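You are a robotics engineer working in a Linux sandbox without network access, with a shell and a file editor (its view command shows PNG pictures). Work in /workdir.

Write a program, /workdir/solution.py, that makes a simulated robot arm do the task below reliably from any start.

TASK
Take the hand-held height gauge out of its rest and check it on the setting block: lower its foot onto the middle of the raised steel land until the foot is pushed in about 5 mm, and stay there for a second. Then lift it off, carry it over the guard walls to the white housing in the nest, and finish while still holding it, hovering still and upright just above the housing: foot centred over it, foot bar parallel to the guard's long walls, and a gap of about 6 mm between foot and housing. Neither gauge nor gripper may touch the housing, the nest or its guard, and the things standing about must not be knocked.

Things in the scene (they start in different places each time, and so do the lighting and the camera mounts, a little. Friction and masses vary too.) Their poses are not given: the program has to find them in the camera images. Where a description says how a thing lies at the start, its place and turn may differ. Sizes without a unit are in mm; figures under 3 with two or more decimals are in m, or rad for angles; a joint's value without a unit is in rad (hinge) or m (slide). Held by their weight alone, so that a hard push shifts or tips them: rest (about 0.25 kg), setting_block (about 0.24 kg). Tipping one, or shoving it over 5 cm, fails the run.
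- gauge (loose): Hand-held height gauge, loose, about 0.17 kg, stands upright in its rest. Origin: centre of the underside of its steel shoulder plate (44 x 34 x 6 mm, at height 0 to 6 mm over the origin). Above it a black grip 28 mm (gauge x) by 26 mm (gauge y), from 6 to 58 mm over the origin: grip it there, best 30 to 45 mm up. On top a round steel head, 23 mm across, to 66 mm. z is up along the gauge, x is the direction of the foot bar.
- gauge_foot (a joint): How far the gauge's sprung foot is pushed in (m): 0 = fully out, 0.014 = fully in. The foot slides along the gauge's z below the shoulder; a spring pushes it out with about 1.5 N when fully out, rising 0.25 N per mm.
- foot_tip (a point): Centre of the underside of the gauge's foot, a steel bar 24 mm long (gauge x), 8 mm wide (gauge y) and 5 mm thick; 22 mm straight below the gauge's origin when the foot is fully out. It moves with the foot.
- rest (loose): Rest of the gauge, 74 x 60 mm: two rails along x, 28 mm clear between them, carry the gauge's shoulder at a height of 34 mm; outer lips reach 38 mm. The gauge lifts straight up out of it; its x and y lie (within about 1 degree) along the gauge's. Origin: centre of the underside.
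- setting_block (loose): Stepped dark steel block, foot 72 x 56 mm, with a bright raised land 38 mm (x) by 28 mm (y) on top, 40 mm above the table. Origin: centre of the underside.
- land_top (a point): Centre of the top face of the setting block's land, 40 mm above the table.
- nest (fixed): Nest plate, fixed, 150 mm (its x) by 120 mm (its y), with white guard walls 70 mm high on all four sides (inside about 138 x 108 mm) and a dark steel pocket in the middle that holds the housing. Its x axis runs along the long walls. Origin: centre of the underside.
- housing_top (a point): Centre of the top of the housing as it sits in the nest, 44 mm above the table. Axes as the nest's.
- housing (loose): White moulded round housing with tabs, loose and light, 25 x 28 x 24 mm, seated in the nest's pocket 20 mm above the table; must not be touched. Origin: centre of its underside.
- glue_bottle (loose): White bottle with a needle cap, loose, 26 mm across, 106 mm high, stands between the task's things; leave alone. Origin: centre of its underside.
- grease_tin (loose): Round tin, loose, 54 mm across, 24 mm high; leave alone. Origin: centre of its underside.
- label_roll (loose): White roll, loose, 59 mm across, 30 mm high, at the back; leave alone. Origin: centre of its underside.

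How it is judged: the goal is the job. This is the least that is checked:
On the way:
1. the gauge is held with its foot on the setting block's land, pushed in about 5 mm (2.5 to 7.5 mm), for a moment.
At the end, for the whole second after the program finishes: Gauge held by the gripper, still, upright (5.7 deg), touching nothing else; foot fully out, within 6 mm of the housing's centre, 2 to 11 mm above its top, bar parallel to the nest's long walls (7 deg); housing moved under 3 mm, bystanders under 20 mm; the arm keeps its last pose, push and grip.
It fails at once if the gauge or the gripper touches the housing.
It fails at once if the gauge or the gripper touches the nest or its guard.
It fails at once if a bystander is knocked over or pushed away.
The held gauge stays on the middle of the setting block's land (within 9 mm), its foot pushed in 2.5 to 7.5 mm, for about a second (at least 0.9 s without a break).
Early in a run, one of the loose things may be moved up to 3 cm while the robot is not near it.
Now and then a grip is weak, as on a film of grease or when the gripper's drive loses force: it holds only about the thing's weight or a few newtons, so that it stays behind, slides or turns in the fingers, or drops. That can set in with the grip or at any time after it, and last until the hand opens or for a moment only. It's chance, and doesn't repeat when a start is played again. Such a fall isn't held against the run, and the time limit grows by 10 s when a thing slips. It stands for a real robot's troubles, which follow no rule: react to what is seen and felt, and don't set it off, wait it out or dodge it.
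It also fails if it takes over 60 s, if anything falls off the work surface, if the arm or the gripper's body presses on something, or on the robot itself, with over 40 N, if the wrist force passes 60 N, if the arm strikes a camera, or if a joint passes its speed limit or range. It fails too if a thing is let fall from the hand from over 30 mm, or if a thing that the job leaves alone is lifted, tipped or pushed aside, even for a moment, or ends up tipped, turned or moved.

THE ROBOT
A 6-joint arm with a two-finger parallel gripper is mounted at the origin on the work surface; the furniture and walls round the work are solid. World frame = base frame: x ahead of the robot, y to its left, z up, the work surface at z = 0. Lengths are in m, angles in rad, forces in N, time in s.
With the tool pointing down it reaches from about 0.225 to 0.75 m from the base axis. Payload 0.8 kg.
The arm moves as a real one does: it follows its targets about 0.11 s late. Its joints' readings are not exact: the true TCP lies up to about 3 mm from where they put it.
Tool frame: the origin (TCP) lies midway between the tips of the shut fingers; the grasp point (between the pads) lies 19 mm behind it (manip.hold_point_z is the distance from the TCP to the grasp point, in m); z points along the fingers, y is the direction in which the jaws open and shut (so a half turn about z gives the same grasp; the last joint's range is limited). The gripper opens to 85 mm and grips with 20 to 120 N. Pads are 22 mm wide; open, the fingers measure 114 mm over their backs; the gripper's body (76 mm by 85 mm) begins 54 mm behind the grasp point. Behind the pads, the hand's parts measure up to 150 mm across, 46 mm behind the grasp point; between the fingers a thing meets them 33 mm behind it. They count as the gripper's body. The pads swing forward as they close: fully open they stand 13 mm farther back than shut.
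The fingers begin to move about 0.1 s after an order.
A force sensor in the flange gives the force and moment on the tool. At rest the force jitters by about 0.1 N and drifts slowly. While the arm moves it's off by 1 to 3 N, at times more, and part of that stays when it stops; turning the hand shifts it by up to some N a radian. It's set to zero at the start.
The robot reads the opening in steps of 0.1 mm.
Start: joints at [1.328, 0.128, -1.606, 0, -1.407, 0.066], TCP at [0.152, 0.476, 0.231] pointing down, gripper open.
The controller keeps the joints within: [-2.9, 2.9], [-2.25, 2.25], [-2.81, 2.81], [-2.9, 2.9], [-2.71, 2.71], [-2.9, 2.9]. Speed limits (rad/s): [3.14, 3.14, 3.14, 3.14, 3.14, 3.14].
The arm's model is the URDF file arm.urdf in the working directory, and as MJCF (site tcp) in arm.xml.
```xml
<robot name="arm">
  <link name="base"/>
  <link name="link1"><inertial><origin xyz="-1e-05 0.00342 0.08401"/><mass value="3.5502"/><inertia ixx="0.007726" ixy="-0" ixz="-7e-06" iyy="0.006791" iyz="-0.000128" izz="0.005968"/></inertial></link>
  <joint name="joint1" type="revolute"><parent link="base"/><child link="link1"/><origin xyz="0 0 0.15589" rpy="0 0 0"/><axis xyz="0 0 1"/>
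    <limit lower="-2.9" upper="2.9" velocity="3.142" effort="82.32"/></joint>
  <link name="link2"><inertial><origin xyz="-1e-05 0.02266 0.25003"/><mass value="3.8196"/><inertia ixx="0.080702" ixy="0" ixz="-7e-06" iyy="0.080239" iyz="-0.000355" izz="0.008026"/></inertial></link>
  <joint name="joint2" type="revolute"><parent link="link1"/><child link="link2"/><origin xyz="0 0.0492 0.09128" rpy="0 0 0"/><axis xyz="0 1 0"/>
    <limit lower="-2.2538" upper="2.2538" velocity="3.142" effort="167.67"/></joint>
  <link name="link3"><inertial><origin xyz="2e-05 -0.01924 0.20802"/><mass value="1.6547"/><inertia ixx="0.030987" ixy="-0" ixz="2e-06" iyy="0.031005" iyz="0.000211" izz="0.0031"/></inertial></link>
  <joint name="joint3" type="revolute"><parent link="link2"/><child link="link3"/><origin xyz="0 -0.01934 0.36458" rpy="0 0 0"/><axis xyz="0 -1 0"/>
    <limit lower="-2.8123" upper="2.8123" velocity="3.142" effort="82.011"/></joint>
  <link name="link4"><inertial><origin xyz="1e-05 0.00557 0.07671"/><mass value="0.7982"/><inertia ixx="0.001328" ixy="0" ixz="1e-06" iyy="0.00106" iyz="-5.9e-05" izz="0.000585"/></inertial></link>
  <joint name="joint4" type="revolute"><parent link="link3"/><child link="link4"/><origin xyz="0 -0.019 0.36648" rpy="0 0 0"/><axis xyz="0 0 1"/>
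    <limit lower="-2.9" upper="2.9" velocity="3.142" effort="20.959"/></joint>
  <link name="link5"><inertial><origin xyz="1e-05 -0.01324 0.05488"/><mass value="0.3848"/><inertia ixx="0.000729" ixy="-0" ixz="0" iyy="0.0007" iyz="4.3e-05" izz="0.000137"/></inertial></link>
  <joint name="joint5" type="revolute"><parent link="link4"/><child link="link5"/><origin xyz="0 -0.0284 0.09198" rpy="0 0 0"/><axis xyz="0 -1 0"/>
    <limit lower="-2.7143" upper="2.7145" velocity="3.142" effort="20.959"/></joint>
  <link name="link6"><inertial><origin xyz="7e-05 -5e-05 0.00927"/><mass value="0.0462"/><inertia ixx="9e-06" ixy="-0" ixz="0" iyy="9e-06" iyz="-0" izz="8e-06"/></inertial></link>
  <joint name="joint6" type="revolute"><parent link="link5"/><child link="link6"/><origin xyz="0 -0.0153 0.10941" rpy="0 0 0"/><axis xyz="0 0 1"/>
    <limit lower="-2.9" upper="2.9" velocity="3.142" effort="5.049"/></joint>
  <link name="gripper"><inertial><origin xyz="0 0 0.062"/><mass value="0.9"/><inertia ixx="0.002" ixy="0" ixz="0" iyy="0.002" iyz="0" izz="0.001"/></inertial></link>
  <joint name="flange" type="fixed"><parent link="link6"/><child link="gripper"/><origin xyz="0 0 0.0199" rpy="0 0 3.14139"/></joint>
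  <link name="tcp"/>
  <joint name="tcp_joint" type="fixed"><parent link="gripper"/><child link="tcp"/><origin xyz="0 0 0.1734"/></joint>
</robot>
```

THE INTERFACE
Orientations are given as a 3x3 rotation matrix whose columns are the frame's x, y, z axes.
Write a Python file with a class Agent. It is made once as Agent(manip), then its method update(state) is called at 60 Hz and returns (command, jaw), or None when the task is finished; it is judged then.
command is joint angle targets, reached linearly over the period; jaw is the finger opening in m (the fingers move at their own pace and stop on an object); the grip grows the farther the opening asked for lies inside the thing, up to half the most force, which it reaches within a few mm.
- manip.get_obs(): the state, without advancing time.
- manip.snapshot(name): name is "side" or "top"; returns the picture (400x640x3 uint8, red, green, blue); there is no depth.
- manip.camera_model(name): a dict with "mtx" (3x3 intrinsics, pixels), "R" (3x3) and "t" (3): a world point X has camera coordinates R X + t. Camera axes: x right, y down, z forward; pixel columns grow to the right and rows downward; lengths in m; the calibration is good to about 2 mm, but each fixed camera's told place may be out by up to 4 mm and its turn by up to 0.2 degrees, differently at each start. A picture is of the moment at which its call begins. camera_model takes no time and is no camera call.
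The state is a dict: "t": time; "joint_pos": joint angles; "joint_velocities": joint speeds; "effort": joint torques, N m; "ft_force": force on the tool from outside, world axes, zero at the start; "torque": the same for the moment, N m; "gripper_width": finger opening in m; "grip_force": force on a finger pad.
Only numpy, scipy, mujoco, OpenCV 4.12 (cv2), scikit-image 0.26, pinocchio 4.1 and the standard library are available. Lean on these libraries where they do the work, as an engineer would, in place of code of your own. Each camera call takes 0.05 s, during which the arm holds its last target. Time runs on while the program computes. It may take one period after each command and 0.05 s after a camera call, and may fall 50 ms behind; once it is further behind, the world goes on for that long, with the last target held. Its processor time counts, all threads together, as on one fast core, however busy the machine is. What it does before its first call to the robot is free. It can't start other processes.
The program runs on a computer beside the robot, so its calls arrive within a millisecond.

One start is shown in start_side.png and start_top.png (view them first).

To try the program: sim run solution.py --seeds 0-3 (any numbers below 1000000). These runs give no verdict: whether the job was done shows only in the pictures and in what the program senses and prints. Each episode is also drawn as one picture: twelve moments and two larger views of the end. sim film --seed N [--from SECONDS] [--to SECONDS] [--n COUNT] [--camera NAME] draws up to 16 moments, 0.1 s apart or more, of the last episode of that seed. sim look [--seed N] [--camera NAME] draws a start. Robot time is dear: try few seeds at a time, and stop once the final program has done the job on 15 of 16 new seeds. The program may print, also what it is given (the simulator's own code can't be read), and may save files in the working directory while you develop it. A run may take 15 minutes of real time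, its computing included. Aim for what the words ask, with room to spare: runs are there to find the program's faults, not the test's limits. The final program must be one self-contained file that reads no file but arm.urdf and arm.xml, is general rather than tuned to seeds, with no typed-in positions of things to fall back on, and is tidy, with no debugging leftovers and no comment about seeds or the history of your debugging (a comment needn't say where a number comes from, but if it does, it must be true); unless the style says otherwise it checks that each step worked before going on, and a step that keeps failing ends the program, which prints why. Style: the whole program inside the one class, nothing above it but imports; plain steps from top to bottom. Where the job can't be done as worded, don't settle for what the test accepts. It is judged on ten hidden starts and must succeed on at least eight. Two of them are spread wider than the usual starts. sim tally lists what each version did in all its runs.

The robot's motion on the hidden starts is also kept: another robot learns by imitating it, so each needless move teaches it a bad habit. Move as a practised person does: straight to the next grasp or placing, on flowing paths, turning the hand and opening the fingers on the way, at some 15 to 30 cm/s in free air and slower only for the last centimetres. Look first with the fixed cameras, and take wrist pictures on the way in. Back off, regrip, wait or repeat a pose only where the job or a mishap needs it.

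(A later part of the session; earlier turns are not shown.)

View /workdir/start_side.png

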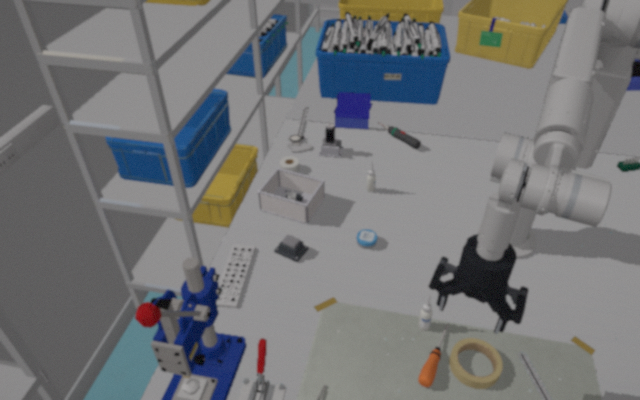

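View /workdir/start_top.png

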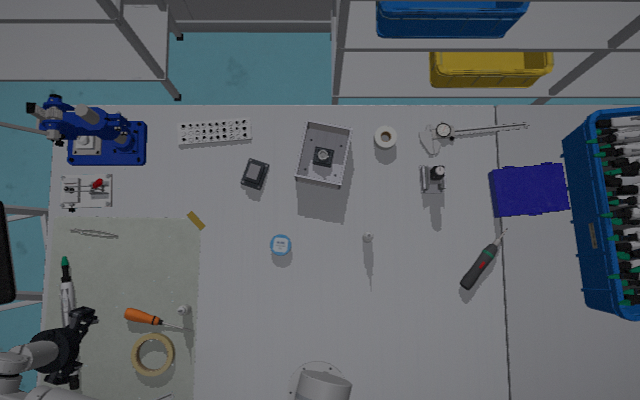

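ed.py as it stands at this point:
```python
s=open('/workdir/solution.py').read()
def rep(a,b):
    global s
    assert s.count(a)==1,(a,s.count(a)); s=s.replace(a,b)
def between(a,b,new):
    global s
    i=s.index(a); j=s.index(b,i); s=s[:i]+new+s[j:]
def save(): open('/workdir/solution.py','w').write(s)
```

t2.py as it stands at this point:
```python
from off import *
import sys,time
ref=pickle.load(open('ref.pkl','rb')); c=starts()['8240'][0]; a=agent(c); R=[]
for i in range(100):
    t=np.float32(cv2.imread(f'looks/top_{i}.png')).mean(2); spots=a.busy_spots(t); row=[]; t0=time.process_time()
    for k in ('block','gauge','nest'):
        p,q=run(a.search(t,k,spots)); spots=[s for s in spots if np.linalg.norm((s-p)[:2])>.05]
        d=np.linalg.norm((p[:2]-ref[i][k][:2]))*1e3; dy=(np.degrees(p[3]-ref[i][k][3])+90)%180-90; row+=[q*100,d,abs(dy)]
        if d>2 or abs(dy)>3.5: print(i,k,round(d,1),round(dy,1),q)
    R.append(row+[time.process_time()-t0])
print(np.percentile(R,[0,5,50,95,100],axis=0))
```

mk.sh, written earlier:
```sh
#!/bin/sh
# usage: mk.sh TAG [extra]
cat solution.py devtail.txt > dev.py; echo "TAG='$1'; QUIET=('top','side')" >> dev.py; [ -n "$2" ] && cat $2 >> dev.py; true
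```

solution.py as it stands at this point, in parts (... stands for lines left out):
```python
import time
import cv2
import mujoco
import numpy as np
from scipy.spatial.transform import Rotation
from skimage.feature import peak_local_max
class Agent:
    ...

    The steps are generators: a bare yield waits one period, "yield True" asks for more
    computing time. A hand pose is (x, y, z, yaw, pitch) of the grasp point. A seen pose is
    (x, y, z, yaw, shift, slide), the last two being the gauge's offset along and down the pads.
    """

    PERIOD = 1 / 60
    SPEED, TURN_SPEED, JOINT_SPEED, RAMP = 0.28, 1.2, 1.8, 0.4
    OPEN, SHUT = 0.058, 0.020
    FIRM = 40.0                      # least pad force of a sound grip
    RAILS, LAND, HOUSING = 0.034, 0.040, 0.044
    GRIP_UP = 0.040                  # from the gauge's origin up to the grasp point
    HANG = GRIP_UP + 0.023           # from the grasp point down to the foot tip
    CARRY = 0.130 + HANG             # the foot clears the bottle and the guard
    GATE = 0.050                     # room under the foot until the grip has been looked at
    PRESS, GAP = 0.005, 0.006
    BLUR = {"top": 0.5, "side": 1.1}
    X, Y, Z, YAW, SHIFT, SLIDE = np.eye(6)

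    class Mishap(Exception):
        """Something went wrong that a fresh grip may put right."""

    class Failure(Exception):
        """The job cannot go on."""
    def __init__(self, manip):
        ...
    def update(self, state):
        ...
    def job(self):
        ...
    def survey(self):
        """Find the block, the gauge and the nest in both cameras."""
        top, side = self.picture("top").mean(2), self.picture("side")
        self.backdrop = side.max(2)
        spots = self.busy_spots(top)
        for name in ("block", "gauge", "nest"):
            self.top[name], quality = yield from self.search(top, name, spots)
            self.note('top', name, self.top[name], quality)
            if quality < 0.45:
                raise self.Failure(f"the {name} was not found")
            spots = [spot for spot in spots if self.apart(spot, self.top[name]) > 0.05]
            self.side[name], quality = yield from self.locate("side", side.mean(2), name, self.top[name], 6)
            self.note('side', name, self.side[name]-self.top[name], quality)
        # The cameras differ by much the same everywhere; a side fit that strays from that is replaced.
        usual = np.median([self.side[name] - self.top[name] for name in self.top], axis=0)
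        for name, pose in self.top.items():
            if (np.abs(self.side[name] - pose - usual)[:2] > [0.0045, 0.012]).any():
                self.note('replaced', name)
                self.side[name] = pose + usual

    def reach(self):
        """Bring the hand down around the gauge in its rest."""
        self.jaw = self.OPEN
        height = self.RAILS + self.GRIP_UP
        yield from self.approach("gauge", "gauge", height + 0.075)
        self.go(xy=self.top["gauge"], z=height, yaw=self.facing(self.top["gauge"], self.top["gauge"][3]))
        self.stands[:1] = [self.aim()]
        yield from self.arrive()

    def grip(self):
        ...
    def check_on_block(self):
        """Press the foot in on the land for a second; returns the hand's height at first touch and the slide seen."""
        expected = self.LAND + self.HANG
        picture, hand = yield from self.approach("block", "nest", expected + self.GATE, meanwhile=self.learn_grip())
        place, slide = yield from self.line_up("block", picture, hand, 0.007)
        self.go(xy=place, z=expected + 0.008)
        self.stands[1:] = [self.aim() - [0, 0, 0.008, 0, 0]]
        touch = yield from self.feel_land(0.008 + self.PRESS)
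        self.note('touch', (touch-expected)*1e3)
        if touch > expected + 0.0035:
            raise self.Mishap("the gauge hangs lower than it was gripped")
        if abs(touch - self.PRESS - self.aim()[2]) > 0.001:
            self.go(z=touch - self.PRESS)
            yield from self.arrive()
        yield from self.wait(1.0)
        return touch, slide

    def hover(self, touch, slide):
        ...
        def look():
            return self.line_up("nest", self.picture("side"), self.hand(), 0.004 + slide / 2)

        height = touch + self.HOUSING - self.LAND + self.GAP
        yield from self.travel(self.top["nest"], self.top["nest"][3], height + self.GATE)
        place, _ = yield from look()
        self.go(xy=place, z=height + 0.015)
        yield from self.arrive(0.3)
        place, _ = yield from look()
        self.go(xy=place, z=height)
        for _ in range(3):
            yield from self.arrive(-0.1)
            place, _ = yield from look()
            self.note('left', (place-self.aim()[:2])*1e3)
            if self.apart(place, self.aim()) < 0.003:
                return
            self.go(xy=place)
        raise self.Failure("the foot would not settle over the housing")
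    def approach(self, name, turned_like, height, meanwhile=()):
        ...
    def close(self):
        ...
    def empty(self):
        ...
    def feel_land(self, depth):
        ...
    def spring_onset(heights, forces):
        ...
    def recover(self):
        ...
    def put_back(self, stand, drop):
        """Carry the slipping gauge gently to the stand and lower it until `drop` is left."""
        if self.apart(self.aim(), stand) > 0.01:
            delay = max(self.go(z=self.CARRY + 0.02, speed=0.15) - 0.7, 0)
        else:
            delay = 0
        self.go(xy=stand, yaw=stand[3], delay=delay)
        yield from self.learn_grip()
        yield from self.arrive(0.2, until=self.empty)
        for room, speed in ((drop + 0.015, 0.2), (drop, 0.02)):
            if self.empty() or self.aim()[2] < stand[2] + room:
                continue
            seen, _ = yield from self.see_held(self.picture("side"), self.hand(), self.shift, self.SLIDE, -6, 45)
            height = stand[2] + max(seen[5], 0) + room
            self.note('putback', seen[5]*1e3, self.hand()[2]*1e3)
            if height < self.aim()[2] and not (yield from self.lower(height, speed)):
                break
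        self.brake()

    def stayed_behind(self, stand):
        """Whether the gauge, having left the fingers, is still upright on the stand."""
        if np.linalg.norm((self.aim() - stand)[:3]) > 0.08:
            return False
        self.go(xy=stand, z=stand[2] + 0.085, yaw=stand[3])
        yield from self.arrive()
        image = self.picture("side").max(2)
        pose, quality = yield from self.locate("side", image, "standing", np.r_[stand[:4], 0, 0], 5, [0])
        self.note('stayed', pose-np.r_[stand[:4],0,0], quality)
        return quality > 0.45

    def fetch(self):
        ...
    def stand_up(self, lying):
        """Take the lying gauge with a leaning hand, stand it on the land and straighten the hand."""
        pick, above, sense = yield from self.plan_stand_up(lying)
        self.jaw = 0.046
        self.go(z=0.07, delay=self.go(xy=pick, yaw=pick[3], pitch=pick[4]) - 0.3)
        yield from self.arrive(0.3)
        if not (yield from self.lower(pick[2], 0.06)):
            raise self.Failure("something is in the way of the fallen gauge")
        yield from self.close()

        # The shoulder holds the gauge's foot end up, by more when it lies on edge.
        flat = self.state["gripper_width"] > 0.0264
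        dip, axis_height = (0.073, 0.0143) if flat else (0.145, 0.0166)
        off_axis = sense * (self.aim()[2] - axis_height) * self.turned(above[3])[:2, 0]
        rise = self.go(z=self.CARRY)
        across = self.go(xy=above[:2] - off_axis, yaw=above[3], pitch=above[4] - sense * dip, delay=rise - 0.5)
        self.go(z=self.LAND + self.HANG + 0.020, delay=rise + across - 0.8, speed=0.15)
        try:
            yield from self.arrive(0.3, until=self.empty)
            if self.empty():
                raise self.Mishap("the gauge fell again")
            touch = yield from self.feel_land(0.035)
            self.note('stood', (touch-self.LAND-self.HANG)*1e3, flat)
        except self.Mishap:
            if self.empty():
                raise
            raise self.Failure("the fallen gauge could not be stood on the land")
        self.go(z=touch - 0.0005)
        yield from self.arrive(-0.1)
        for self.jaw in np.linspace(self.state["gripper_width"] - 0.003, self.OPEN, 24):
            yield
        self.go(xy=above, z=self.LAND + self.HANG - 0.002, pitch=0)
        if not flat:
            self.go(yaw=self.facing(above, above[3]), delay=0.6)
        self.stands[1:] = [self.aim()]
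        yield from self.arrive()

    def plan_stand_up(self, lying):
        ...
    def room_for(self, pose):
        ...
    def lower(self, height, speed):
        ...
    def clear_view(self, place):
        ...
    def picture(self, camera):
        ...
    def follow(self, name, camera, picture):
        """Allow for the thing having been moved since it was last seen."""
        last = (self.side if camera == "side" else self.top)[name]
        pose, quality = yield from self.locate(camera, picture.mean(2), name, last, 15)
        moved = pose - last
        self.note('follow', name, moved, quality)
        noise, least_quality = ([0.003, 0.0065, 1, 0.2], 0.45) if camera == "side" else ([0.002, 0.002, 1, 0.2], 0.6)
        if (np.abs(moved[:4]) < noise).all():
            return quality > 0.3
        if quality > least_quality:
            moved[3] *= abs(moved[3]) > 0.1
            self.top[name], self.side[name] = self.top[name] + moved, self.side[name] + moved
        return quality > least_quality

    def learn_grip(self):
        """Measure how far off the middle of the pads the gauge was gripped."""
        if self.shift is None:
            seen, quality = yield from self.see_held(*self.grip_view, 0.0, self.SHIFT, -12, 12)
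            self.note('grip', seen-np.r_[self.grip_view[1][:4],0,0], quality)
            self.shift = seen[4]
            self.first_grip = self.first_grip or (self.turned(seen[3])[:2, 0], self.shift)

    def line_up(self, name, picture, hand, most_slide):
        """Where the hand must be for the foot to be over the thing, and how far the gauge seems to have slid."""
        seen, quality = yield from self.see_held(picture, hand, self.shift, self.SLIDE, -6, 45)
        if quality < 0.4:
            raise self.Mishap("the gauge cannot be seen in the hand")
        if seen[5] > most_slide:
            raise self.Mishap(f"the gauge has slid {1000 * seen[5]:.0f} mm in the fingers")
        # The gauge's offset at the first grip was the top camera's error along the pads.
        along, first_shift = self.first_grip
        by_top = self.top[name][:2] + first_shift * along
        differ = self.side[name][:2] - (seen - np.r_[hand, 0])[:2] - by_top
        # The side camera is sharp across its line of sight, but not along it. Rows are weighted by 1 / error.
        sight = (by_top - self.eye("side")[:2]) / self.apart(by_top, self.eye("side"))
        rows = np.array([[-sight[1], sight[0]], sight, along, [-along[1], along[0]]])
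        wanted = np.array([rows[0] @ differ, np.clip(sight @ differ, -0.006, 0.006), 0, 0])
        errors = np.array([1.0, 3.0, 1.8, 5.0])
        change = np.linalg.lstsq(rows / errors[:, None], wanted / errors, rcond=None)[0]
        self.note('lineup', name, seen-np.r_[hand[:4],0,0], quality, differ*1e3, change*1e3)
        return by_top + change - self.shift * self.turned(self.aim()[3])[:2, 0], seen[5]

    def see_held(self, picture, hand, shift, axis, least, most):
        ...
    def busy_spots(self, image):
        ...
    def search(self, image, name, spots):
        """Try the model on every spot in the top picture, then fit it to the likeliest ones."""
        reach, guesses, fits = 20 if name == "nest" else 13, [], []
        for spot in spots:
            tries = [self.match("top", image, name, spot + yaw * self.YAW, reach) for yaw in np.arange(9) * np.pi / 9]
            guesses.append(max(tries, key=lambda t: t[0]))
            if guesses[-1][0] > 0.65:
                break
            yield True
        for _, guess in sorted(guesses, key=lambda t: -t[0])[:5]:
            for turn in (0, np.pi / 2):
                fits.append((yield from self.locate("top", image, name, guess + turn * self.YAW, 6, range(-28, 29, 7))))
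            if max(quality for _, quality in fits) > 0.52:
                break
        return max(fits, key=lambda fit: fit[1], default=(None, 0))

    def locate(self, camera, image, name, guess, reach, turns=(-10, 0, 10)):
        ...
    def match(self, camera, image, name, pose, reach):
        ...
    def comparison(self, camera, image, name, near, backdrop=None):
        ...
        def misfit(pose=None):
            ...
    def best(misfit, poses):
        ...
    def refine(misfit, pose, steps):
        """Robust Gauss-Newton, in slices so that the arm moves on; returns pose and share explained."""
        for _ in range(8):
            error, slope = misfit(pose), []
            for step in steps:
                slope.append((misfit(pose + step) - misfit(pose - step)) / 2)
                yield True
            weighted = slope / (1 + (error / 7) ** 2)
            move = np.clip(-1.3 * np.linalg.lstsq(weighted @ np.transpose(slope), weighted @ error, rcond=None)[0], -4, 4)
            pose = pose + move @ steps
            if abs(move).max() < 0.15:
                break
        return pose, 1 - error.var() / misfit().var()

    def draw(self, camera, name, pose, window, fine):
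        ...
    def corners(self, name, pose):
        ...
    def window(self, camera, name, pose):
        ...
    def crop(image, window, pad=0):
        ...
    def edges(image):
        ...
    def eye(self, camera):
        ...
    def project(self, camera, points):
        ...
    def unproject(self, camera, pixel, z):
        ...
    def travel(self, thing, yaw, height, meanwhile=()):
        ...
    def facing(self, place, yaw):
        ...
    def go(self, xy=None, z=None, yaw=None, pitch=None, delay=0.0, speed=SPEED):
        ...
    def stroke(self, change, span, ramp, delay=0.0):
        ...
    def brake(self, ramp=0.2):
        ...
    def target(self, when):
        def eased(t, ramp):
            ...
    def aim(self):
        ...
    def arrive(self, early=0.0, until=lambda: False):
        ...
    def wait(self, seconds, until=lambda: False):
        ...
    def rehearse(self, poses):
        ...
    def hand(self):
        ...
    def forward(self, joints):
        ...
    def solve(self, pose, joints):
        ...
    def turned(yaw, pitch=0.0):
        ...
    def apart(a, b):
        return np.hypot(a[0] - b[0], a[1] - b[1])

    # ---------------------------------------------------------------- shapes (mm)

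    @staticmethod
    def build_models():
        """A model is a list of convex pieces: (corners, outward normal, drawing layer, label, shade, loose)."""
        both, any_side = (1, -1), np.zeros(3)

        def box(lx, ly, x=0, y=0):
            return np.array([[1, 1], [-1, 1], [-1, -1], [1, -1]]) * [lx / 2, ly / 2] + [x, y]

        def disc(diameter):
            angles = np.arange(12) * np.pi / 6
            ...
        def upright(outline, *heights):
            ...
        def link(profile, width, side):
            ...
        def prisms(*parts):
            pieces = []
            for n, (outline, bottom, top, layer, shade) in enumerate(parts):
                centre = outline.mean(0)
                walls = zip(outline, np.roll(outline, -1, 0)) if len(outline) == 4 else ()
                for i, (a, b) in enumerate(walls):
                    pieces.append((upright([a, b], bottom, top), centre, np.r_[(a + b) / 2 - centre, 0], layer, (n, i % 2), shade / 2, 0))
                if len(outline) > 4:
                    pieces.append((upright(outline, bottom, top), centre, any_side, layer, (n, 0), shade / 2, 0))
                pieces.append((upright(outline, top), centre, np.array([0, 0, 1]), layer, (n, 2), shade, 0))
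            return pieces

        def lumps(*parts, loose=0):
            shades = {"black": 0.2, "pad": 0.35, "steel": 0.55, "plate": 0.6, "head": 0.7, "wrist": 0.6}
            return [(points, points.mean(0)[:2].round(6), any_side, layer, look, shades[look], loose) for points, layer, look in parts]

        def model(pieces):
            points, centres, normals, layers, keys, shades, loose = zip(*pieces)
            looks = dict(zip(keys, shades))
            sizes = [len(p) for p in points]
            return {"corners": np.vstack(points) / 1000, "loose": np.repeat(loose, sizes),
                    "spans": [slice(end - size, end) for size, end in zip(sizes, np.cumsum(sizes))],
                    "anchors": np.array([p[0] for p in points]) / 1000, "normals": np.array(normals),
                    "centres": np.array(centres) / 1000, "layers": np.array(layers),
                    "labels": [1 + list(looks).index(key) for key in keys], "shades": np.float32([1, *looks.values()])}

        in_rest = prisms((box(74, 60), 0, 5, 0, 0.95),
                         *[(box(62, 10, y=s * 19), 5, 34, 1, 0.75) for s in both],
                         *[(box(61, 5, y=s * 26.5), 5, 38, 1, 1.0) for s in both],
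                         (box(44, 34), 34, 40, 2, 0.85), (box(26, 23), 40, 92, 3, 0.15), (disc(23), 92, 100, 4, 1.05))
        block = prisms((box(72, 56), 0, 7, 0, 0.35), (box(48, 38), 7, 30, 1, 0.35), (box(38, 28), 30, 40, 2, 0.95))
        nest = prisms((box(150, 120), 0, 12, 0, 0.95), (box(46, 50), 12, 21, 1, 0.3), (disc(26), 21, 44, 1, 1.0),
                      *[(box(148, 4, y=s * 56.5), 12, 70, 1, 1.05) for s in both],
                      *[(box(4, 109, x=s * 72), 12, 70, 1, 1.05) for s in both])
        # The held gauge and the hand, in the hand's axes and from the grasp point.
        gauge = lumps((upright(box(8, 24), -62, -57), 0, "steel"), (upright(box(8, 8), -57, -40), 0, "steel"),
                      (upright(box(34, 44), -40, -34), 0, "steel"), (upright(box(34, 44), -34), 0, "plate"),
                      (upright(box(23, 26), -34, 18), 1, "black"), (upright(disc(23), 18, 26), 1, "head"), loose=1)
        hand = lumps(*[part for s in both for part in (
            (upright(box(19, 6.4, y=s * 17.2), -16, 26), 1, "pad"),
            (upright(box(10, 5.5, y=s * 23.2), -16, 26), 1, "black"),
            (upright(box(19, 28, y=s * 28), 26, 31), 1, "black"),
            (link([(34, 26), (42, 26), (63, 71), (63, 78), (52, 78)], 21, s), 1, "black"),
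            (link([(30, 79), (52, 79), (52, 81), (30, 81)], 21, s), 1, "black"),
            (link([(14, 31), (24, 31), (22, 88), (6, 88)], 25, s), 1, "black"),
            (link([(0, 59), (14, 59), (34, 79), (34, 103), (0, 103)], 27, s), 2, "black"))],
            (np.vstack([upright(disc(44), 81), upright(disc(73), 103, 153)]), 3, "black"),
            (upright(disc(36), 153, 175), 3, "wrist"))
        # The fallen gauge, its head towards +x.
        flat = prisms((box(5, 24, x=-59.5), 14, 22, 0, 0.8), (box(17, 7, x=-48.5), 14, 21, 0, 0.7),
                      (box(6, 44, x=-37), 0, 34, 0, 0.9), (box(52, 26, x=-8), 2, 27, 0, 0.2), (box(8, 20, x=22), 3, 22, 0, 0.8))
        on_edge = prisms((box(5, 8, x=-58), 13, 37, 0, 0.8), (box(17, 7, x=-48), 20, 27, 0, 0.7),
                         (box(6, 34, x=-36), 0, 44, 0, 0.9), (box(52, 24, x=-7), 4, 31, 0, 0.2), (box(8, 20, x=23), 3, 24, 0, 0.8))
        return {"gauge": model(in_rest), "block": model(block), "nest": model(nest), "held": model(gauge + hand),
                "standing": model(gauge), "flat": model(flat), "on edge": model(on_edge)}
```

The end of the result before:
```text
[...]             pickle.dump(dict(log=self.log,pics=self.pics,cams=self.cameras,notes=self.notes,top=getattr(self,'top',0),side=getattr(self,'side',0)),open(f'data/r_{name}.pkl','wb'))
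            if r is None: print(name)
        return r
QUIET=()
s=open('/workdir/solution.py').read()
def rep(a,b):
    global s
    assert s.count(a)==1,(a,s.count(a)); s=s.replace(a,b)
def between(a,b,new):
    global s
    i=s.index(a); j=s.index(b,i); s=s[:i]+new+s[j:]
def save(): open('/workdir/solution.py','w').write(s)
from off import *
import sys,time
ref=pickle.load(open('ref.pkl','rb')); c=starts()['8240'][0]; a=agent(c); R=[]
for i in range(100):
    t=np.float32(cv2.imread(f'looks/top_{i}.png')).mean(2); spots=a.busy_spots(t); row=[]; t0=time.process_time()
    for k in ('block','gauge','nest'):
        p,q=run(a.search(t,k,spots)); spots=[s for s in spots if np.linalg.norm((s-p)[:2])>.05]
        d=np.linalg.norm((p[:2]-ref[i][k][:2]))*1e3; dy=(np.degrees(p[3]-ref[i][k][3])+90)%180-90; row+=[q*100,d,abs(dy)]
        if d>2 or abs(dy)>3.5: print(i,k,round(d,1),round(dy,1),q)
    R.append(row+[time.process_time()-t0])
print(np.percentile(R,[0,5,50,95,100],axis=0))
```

```bash
cd /workdir && cat > e9.py <<'EOF'
from ed import *
rep('''        self.go(xy=self.top["gauge"], z=height, yaw=self.facing(self.top["gauge"], self.top["gauge"][3]))
''','''        self.go(xy=self.top["gauge"], yaw=self.facing(self.top["gauge"], self.top["gauge"][3]))
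        self.go(z=height, speed=0.16)
''')
rep("errors = np.array([1.0, 3.0, 1.8, 5.0])","errors = np.array([1.0, 3.5, 1.8, 5.0])")
rep("    X, Y, Z, YAW, SHIFT, SLIDE = np.eye(6)","    X, Y, YAW, SHIFT, SLIDE = np.eye(6)[[0, 1, 3, 4, 5]]")
rep('''    SPEED, TURN_SPEED, JOINT_SPEED, RAMP = 0.28, 1.2, 1.8, 0.4
    OPEN, SHUT = 0.058, 0.020
    FIRM = 40.0                      # least pad force of a sound grip
    RAILS, LAND, HOUSING = 0.034, 0.040, 0.044
''','''    SPEED, TURN_SPEED, JOINT_SPEED, RAMP = 0.28, 1.2, 1.8, 0.4
    OPEN, SHUT = 0.058, 0.020        # jaw orders
    FIRM = 40.0                      # least pad force of a sound grip
    RAILS, LAND, HOUSING = 0.034, 0.040, 0.044
''')
rep('''            self.side[name], quality = yield from self.locate("side", side.mean(2), name, self.top[name], 6)
            self.note('side', name, self.side[name]-self.top[name], quality)
''','''            self.side[name], _ = yield from self.locate("side", side.mean(2), name, self.top[name], 6)
''')
rep('''            seen, quality = yield from self.see_held(*self.grip_view, 0.0, self.SHIFT, -12, 12)
            self.note('grip', seen-np.r_[self.grip_view[1][:4],0,0], quality)
''','''            seen, _ = yield from self.see_held(*self.grip_view, 0.0, self.SHIFT, -12, 12)
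            self.note('grip', seen-np.r_[self.grip_view[1][:4],0,0])
''')
rep('''        pose, quality = yield from self.locate("side", image, "standing", np.r_[stand[:4], 0, 0], 5, [0])
        self.note('stayed', pose-np.r_[stand[:4],0,0], quality)
''','''        _, quality = yield from self.locate("side", image, "standing", np.r_[stand[:4], 0, 0], 5, [0])
''')
rep('''        """Press the foot in on the land for a second; returns the hand's height at first touch and the slide seen."""''',
'''        """Press the foot in on the land for a second; returns the hand's height at touch and the slide seen."""''')
rep('''            for turn in (0, np.pi / 2):
                fits.append((yield from self.locate("top", image, name, guess + turn * self.YAW, 6, range(-28, 29, 7))))
''','''            for start in (guess, guess + np.pi / 2 * self.YAW):
                fits.append((yield from self.locate("top", image, name, start, 6, range(-28, 29, 7))))
''')
rep('''            move = np.clip(-1.3 * np.linalg.lstsq(weighted @ np.transpose(slope), weighted @ error, rcond=None)[0], -4, 4)
''','''            move = np.linalg.lstsq(weighted @ np.transpose(slope), -weighted @ error, rcond=None)[0]
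            move = np.clip(1.3 * move, -4, 4)
''')
rep('''        """A model is a list of convex pieces: (corners, outward normal, drawing layer, label, shade, loose)."""
''','''        """Models are made of convex pieces: (corners, centre in plan, normal, drawing layer, look, shade, loose).

        Pieces with the same look share one shade. Loose pieces move with the gauge's offset in the hand.
        """
''')
rep('''                    pieces.append((upright([a, b], bottom, top), centre, np.r_[(a + b) / 2 - centre, 0], layer, (n, i % 2), shade / 2, 0))
''','''                    normal = np.r_[(a + b) / 2 - centre, 0]
                    pieces.append((upright([a, b], bottom, top), centre, normal, layer, (n, i % 2), shade / 2, 0))
''')
rep('''            return [(points, points.mean(0)[:2].round(6), any_side, layer, look, shades[look], loose) for points, layer, look in parts]
''','''            return [(points, points.mean(0)[:2].round(6), any_side, layer, look, shades[look], loose)
                    for points, layer, look in parts]
''')
rep('''                    "labels": [1 + list(looks).index(key) for key in keys], "shades": np.float32([1, *looks.values()])}
''','''                    "labels": [1 + list(looks).index(key) for key in keys],
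                    "shades": np.float32([1, *looks.values()])}
''')
rep('''        in_rest = prisms((box(74, 60), 0, 5, 0, 0.95),
''','''        # Prisms: (outline, bottom, top, drawing layer, shade).
        in_rest = prisms((box(74, 60), 0, 5, 0, 0.95),
''')
rep('''                         (box(44, 34), 34, 40, 2, 0.85), (box(26, 23), 40, 92, 3, 0.15), (disc(23), 92, 100, 4, 1.05))
''','''                         (box(44, 34), 34, 40, 2, 0.85), (box(26, 23), 40, 92, 3, 0.15),
                         (disc(23), 92, 100, 4, 1.05))
''')
rep('''                      (box(6, 44, x=-37), 0, 34, 0, 0.9), (box(52, 26, x=-8), 2, 27, 0, 0.2), (box(8, 20, x=22), 3, 22, 0, 0.8))
''','''                      (box(6, 44, x=-37), 0, 34, 0, 0.9), (box(52, 26, x=-8), 2, 27, 0, 0.2),
                      (box(8, 20, x=22), 3, 22, 0, 0.8))
''')
rep('''                         (box(6, 34, x=-36), 0, 44, 0, 0.9), (box(52, 24, x=-7), 4, 31, 0, 0.2), (box(8, 20, x=23), 3, 24, 0, 0.8))
''','''                         (box(6, 34, x=-36), 0, 44, 0, 0.9), (box(52, 24, x=-7), 4, 31, 0, 0.2),
                         (box(8, 20, x=23), 3, 24, 0, 0.8))
''')
rep('''        if self.apart(self.aim(), stand) > 0.01:
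            delay = max(self.go(z=self.CARRY + 0.02, speed=0.15) - 0.7, 0)
        else:
            delay = 0
''','''        delay = 0
        if self.apart(self.aim(), stand) > 0.01:
            delay = max(self.go(z=self.CARRY + 0.02, speed=0.15) - 0.7, 0)
''')
rep('''        for self.jaw in np.linspace(self.state["gripper_width"] - 0.003, self.OPEN, 24):
            yield
''','''        for opening in np.linspace(self.state["gripper_width"] - 0.003, self.OPEN, 24):
            self.jaw = opening
            yield
''')
rep('''        """Allow for the thing having been moved since it was last seen."""''','''        """Allow for the thing having been moved since it was last seen; returns whether it was found."""''')
save()
EOF
python e9.py && cp solution.py noted.py && grep -v 'self\.note(' noted.py > solution.py && sed -i 's/cat solution.py/cat noted.py/' mk.sh && awk 'length>120{print FILENAME": "FNR": "length}' solution.py; python -m pyflakes solution.py 2>/dev/null; python -m py_compile solution.py && wc -l solution.py; cat off.py; OMP_NUM_THREADS=1 python t2.py
```

```text
746 solution.py
import pickle,glob,os,numpy as np,cv2
cv2.setNumThreads(1); np.set_printoptions(suppress=True,precision=1,linewidth=200)
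def agent(cams,subs=()):
    src=open('solution.py').read()
    for a,b in subs: assert a in src,a; src=src.replace(a,b)
    ns={}; exec(src,ns); A=ns['Agent']; a=A.__new__(A); a.models=A.build_models(); a.cameras=cams; a.note=lambda *k:None; a.top={}; a.side={}; return a
def run(g):
    try:
        while True: next(g)
    except StopIteration as e: return e.value
def starts():
    S={}
    for f in sorted(glob.glob('data/*.pkl'),key=os.path.getmtime):
        r=pickle.load(open(f,'rb')); b=os.path.basename(f)
        if b.startswith(('probe','still')): c={n:r[n+'_cam'] for n in('top','side')}; t,s=r['top'][0],r['side'][0]
        elif b.startswith('r_'): c=r['cams']; t,s=r['pics'][0][1],r['pics'][1][1]
        else: continue
        S[f"{abs(c['top']['t'][0])*1e6:.0f}"]=(c,np.float32(t),np.float32(s))
    return S
def overlay(a,cam,im,name,pose,size=200):
    w=a.window(cam,name,pose); k=6; lab=a.draw(cam,name,pose,w,k); c=cv2.resize(np.uint8(np.clip(np.dstack([a.crop(np.float32(im[...,i]),w) for i in(2,1,0)])*1.3,0,255)),None,fx=k,fy=k,interpolation=cv2.INTER_CUBIC)
    e=(np.diff(lab.astype(int),axis=0,prepend=0)!=0)|(np.diff(lab.astype(int),axis=1,prepend=0)!=0); c[e]=(0,0,255); return cv2.resize(c,(size,size),interpolation=cv2.INTER_AREA)
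[[70.4  0.   0.  58.   0.   0.  51.8  0.   0.   0.3]
 [78.1  0.   0.  60.4  0.   0.  54.6  0.   0.   0.5]
 [84.6  0.   0.  71.4  0.   0.  69.4  0.   0.   0.9]
 [88.4  0.   0.  80.6  0.   0.  78.4  0.   0.   1.2]
 [90.6  0.   0.  85.1  0.   0.  82.2  0.6  0.1  2.3]]
```

```bash
cd /workdir && cat truth.txt tr.py; sim --help 2>&1 | head -30; sim film --help 2>&1 | head -20
```

```text
TAG='truth'
def job(self):
    yield from self.survey(); yield from self.reach(); yield from self.grip()
    touch = yield from self.check_on_block()
    pic,hand=self.picture('side'),self.hand()
    self.go(z=touch-0.0008); yield from self.arrive(-.1)
    self.note('at',np.r_[self.aim()[:2]-self.top['block'][:2]]*1e3)
    self.holding=False
    for w in np.linspace(.026,.05,24):
        self.jaw=w; yield
    yield from self.wait(.2)
    self.go(z=.2); a=self.aim(); ang=np.arctan2(a[1],a[0]); ang+=-.55*np.sign(ang)
    self.go(xy=.45*np.array([np.cos(ang),np.sin(ang)]),delay=.4)
    yield from self.line_up('block',pic,hand)
    yield from self.arrive(-.1)
    self.picture('top'); self.picture('side')
Agent.job=job
import pickle,glob,os,numpy as np,cv2,re
src=open('solution.py').read()
src=src.replace('return {"gauge": model(in_rest),','''bl=prisms((box(72, 56), 0, 7, 0, 0.35), (box(48, 38), 7, 30, 1, 0.35), (box(38, 28), 30, 40, 2, 0.95),(box(44, 34), 61, 67, 3, 0.85), (box(26, 23), 67, 119, 4, 0.15), (disc(23), 119, 127, 5, 1.05))
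        bl=[p[:6]+(int(p[3]>2),) for p in bl]
        return {"both":model(bl),"gauge": model(in_rest),''').replace('[pose[4], 0, -pose[5]]','[pose[4],pose[5],0]')
ns={}; exec(src,ns); A=ns['Agent']; np.set_printoptions(suppress=True,precision=1)
ROWS=[]
def run(g):
    try:
        while True: next(g)
    except StopIteration as e: return e.value
for f in sorted(glob.glob('data/r_*truth*'),key=os.path.getmtime):
    r=pickle.load(open(f,'rb')); a=A.__new__(A); a.models=A.build_models(); a.cameras=r['cams']
    N={n[1]:n for n in r['notes']}
    if 'at' not in N: continue
    im=np.float32(r['pics'][-2][1]).mean(2); _,p=a.match('top',im,'both',r['top']['block'],4); m=a.comparison('top',im,'both',p)
    p=min((p+[0,0,0,0,i,j] for i in(-.003,0,.003) for j in (-.003,0,.003)),key=lambda q:abs(m(q)).sum())
    p,q=run(a.refine(m,p,np.diag([.0008,.0008,0,.02,.0008,.0008])[[0,1,3,4,5]]))
    err=(a.turned(p[3])@[p[4],p[5],0])[:2]*1e3; at=N['at'][2]; lu=[n for n in r['notes'] if n[1]=='lineup']
    print(f[7:-10].ljust(6),'q%.2f'%q,'landed',err,' top-only',err-at,' side-only',err-at+lu[0][5],' tracking',(r['top']['block']-p)[:2]*1e3,'top-only,true block',err-at-(r['top']['block']-p)[:2]*1e3,'y %.2f->%.2f'%(r['top']['gauge'][1],p[1]),'touch %.1f'%N['touch'][2])
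    im=np.float32(r['pics'][-1][1]).mean(2); _,p=a.match('side',im,'both',r['side']['block'],4); m=a.comparison('side',im,'both',p)
    p,q=run(a.refine(m,p,np.diag([.0008,.0008,0,.02,.0008,.0008])[[0,1,3,4,5]])); print('    side: landed',(a.turned(p[3])@[p[4],p[5],0])[:2]*1e3,'block',(p-r['side']['block'])[:2]*1e3,q)
    u,v=a.project('side',p[:3]+[0,0,.1]); T=[]
    for k in (-4,-3,-1):
        c=cv2.resize(cv2.getRectSubPix(r['pics'][k][1],(50,90),(u,v)),None,fx=6,fy=6,interpolation=cv2.INTER_CUBIC)
        x=(a.project('side',p[:3]+np.array([[0,0,.04],[0,0,.25]]))-[u,v]+[25,45])*6; cv2.line(c,x[0].astype(int),x[1].astype(int),(0,0,255)); T.append(c)
    ROWS.append(np.hstack(T))
cv2.imwrite('m0.png',np.vstack([np.hstack(ROWS[:2]),np.hstack(ROWS[2:4])]))
usage: sim [-h] {run,look,film,tally} ...

positional arguments:
  {run,look,film,tally}

options:
  -h, --help            show this help message and exit
usage: sim film [-h] [--seed SEED] [--from START] [--to STOP] [--n N]
                [--camera CAMERA]

options:
  -h, --help       show this help message and exit
  --seed SEED
  --from START
  --to STOP
  --n N
  --camera CAMERA
```

```bash
cd /workdir && mkdir -p old && mv data/r_*truth* old/ 2>/dev/null; cat > truth.txt <<'EOF'
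TAG='truth'
def job(self):
    yield from self.survey(); yield from self.reach(); yield from self.grip()
    touch, slide = yield from self.check_on_block()
    self.go(z=touch-0.0008); yield from self.arrive(-.1)
    self.note('at',np.r_[self.aim()[:2]-self.top['block'][:2]]*1e3)
    self.holding=False
    for w in np.linspace(.026,.05,24):
        self.jaw=w; yield
    yield from self.wait(.2)
    self.go(z=.2); a=self.aim(); ang=np.arctan2(a[1],a[0]); ang+=-.55*np.sign(ang)
    self.go(xy=.45*np.array([np.cos(ang),np.sin(ang)]),delay=.4)
    yield from self.arrive(-.1)
    self.picture('top'); self.picture('side')
Agent.job=job
EOF
./mk.sh truth truth.txt && sim run dev.py --seeds 50-53 | grep -v -e drawn -e printed; python - <<'EOF'
s=open('tr.py').read()
s=s.replace("""' top-only',err-at,' side-only',err-at+lu[0][5],' tracking',(r['top']['block']-p)[:2]*1e3,'top-only,true block',err-at-(r['top']['block']-p)[:2]*1e3,""","""' top-only',err-at,' tracking',(r['top']['block']-p)[:2]*1e3,""").replace("for k in (-4,-3,-1)","for k in (-3,-1)")
open('tr.py','w').write(s)
EOF
OMP_NUM_THREADS=1 python tr.py
```

```text
seed 50: ran (12.6 s, 0.42 s of it while the program computed)
  peaks (forces smoothed over 0.04 s; joint_speed as a share of its limit): {'wrist_N': 6.13, 'joint_speed': 0.29}
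    2.42 follow gauge [-0.2, 0.0, 0.0, -0.3, 0.0, 0.0] 0.68
    3.40 follow block [20.9, 8.3, 0.0, 0.2, 0.0, 0.0] 0.85
    3.72 grip [-5.2, 3.0, 0.0, 0.0, -0.2, 0.0]
    5.17 follow block [-1.0, -0.2, 0.0, 0.0, 0.0, 0.0] 0.69
    5.23 lineup block [-5.7, 6.7, 0.0, 0.0, -0.2, 0.3] 0.82 [8.7, -1.7] [7.7, 1.0]
    6.88 touch -0.19
    8.62 at [7.8, 1.0]
    5408_truth
seed 51: ran (14.2 s, 0.42 s of it while the program computed)
  peaks (forces smoothed over 0.04 s; joint_speed as a share of its limit): {'wrist_N': 4.84, 'joint_speed': 0.25}
    3.63 follow gauge [1.1, -2.4, 0.0, 4.1, 0.0, 0.0] 0.72
    4.62 follow block [24.0, -17.8, 0.0, -0.3, 0.0, 0.0] 0.87
    4.95 grip [-3.6, 4.2, 0.0, 0.0, -4.3, 0.0]
    6.75 follow block [1.1, 2.6, 0.0, -0.0, 0.0, 0.0] 0.74
    6.82 lineup block [-3.3, 3.4, 0.0, 0.0, -4.3, -0.1] 0.85 [3.0, 0.7] [3.0, -0.0]
    8.47 touch -0.22
    10.17 at [1.5, -0.1]
    27424_truth
seed 52: stopped at 3.81 s: the program stopped with an error, or used up its computing time (3.81 s, 0.44 s of it while the program computed)
  peaks (forces smoothed over 0.04 s; joint_speed as a share of its limit): {'wrist_N': 6.38, 'joint_speed': 0.4}
    Traceback (most recent call last):
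      File "/workdir/dev.py", line 776, in update
        r=super().update(state)
      File "/workdir/dev.py", line 64, in update
        self.steps.throw(self.Mishap("the grip went weak"))
        ~~~~~~~~~~~~~~~~^^^^^^^^^^^^^^^^^^^^^^^^^^^^^^^^^^^
      File "/workdir/dev.py", line 788, in job
        touch, slide = yield from self.check_on_block()
                       ^^^^^^^^^^^^^^^^^^^^^^^^^^^^^^^^
      File "/workdir/dev.py", line 135, in check_on_block
        picture, hand = yield from self.approach("block", "nest", expected + self.GATE, meanwhile=self.learn_grip())
                        ^^^^^^^^^^^^^^^^^^^^^^^^^^^^^^^^^^^^^^^^^^^^^^^^^^^^^^^^^^^^^^^^^^^^^^^^^^^^^^^^^^^^^^^^^^^^
      File "/workdir/dev.py", line 172, in approach
        yield from self.travel(self.top[name], self.top[turned_like][3], height, meanwhile)
      File "/workdir/dev.py", line 585, in travel
        yield from self.wait(over - self.clock)
      File "/workdir/dev.py", line 631, in wait
        yield
    program.Agent.Mishap: the grip went weak
    0.62 replaced nest
    2.38 follow gauge [-0.1, 0.1, 0.0, -0.1, 0.0, 0.0] 0.77
    3.34 follow block [0.0, 0.2, 0.0, -0.1, 0.0, 0.0] 0.85
    3.71 grip [-0.5, -1.7, 0.0, 0.0, 1.4, 0.0]
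seed 53: ran (14.97 s, 0.4 s of it while the program computed)
  peaks (forces smoothed over 0.04 s; joint_speed as a share of its limit): {'wrist_N': 6.2, 'joint_speed': 0.37}
    3.60 follow gauge [-0.0, -0.0, 0.0, -0.0, 0.0, 0.0] 0.86
    4.57 follow block [4.9, -22.8, 0.0, 0.2, 0.0, 0.0] 0.87
    4.92 grip [-4.4, -5.6, 0.0, 0.0, 0.6, 0.0]
    7.48 follow block [-0.2, -0.5, 0.0, 0.4, 0.0, 0.0] 0.82
    7.57 lineup block [-1.6, -6.1, 0.0, 0.0, 0.6, -0.2] 0.83 [2.0, 2.9] [2.3, 1.5]
    9.22 touch -0.21
    10.92 at [1.9, 1.5]
    6526_truth
4 run
6526   q0.66 landed [-0.1 -0.2]  top-only [-2.  -1.7]  tracking [ 0.2 -0.1] y -0.25->0.29 touch -0.2
    side: landed [-1.  2.] block [-0.2 -0.7] 0.87794214
27424  q0.58 landed [-1.5 -2.2]  top-only [-3.  -2.1]  tracking [-0.2 -0. ] y -0.19->0.14 touch -0.2
    side: landed [ 1.  -3.4] block [ 1.9 -1.3] 0.5443104
5408   q0.58 landed [-0.4  0.2]  top-only [-8.2 -0.8]  tracking [ 0.  -0.4] y 0.18->-0.04 touch -0.2
    side: landed [-0.1 -0.9] block [ 0.  -0.4] 0.767213
Traceback (most recent call last):
  File "/workdir/tr.py", line 28, in <module>
    cv2.imwrite('m0.png',np.vstack([np.hstack(ROWS[:2]),np.hstack(ROWS[2:4])]))
                         ~~~~~~~~~^^^^^^^^^^^^^^^^^^^^^^^^^^^^^^^^^^^^^^^^^^^^
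ValueError: all the input array dimensions except for the concatenation axis must match exactly, but along dimension 1, the array at index 0 has size 1200 and the array at index 1 has size 600
```

```bash
cd /workdir && cp noted.py solution.py && cat > e10.py <<'EOF'
from ed import *
rep('''            if self.apart(place, self.aim()) < 0.003:
                return
            self.go(xy=place)
''','''            off = self.apart(place, self.aim())
            if off < 0.003:
                print(f"Done: the foot is seen {1000 * off:.1f} mm from the housing's centre")
                return
            self.go(xy=place)
''')
save()
EOF
python e10.py && cp solution.py noted.py && grep -v 'self\.note(' noted.py > solution.py && grep -c note solution.py; sim run solution.py --seeds 100-103
```

```text
0
seed 100: ran (12.86 s, 0.66 s of it while the program computed)
  peaks (forces smoothed over 0.04 s; joint_speed as a share of its limit): {'wrist_N': 6.33, 'joint_speed': 0.29}
  printed:
    Done: the foot is seen 0.6 mm from the housing's centre
seed 101: ran (11.88 s, 0.45 s of it while the program computed)
  peaks (forces smoothed over 0.04 s; joint_speed as a share of its limit): {'wrist_N': 7.25, 'joint_speed': 0.32}
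  printed:
    Done: the foot is seen 0.2 mm from the housing's centre
seed 102: ran (13.42 s, 0.55 s of it while the program computed)
  peaks (forces smoothed over 0.04 s; joint_speed as a share of its limit): {'wrist_N': 6.32, 'joint_speed': 0.26}
  printed:
    Done: the foot is seen 0.2 mm from the housing's centre
seed 103: ran (12.62 s, 0.44 s of it while the program computed)
  peaks (forces smoothed over 0.04 s; joint_speed as a share of its limit): {'wrist_N': 6.17, 'joint_speed': 0.32}
  printed:
    Done: the foot is seen 0.1 mm from the housing's centre
seed 100 drawn, picture: /workdir/pics/film_73_100.png
seed 101 drawn, picture: /workdir/pics/film_73_101.png
seed 102 drawn, picture: /workdir/pics/film_73_102.png
seed 103 drawn, picture: /workdir/pics/film_73_103.png
4 run
```

View /workdir/pics/film_73_100.png

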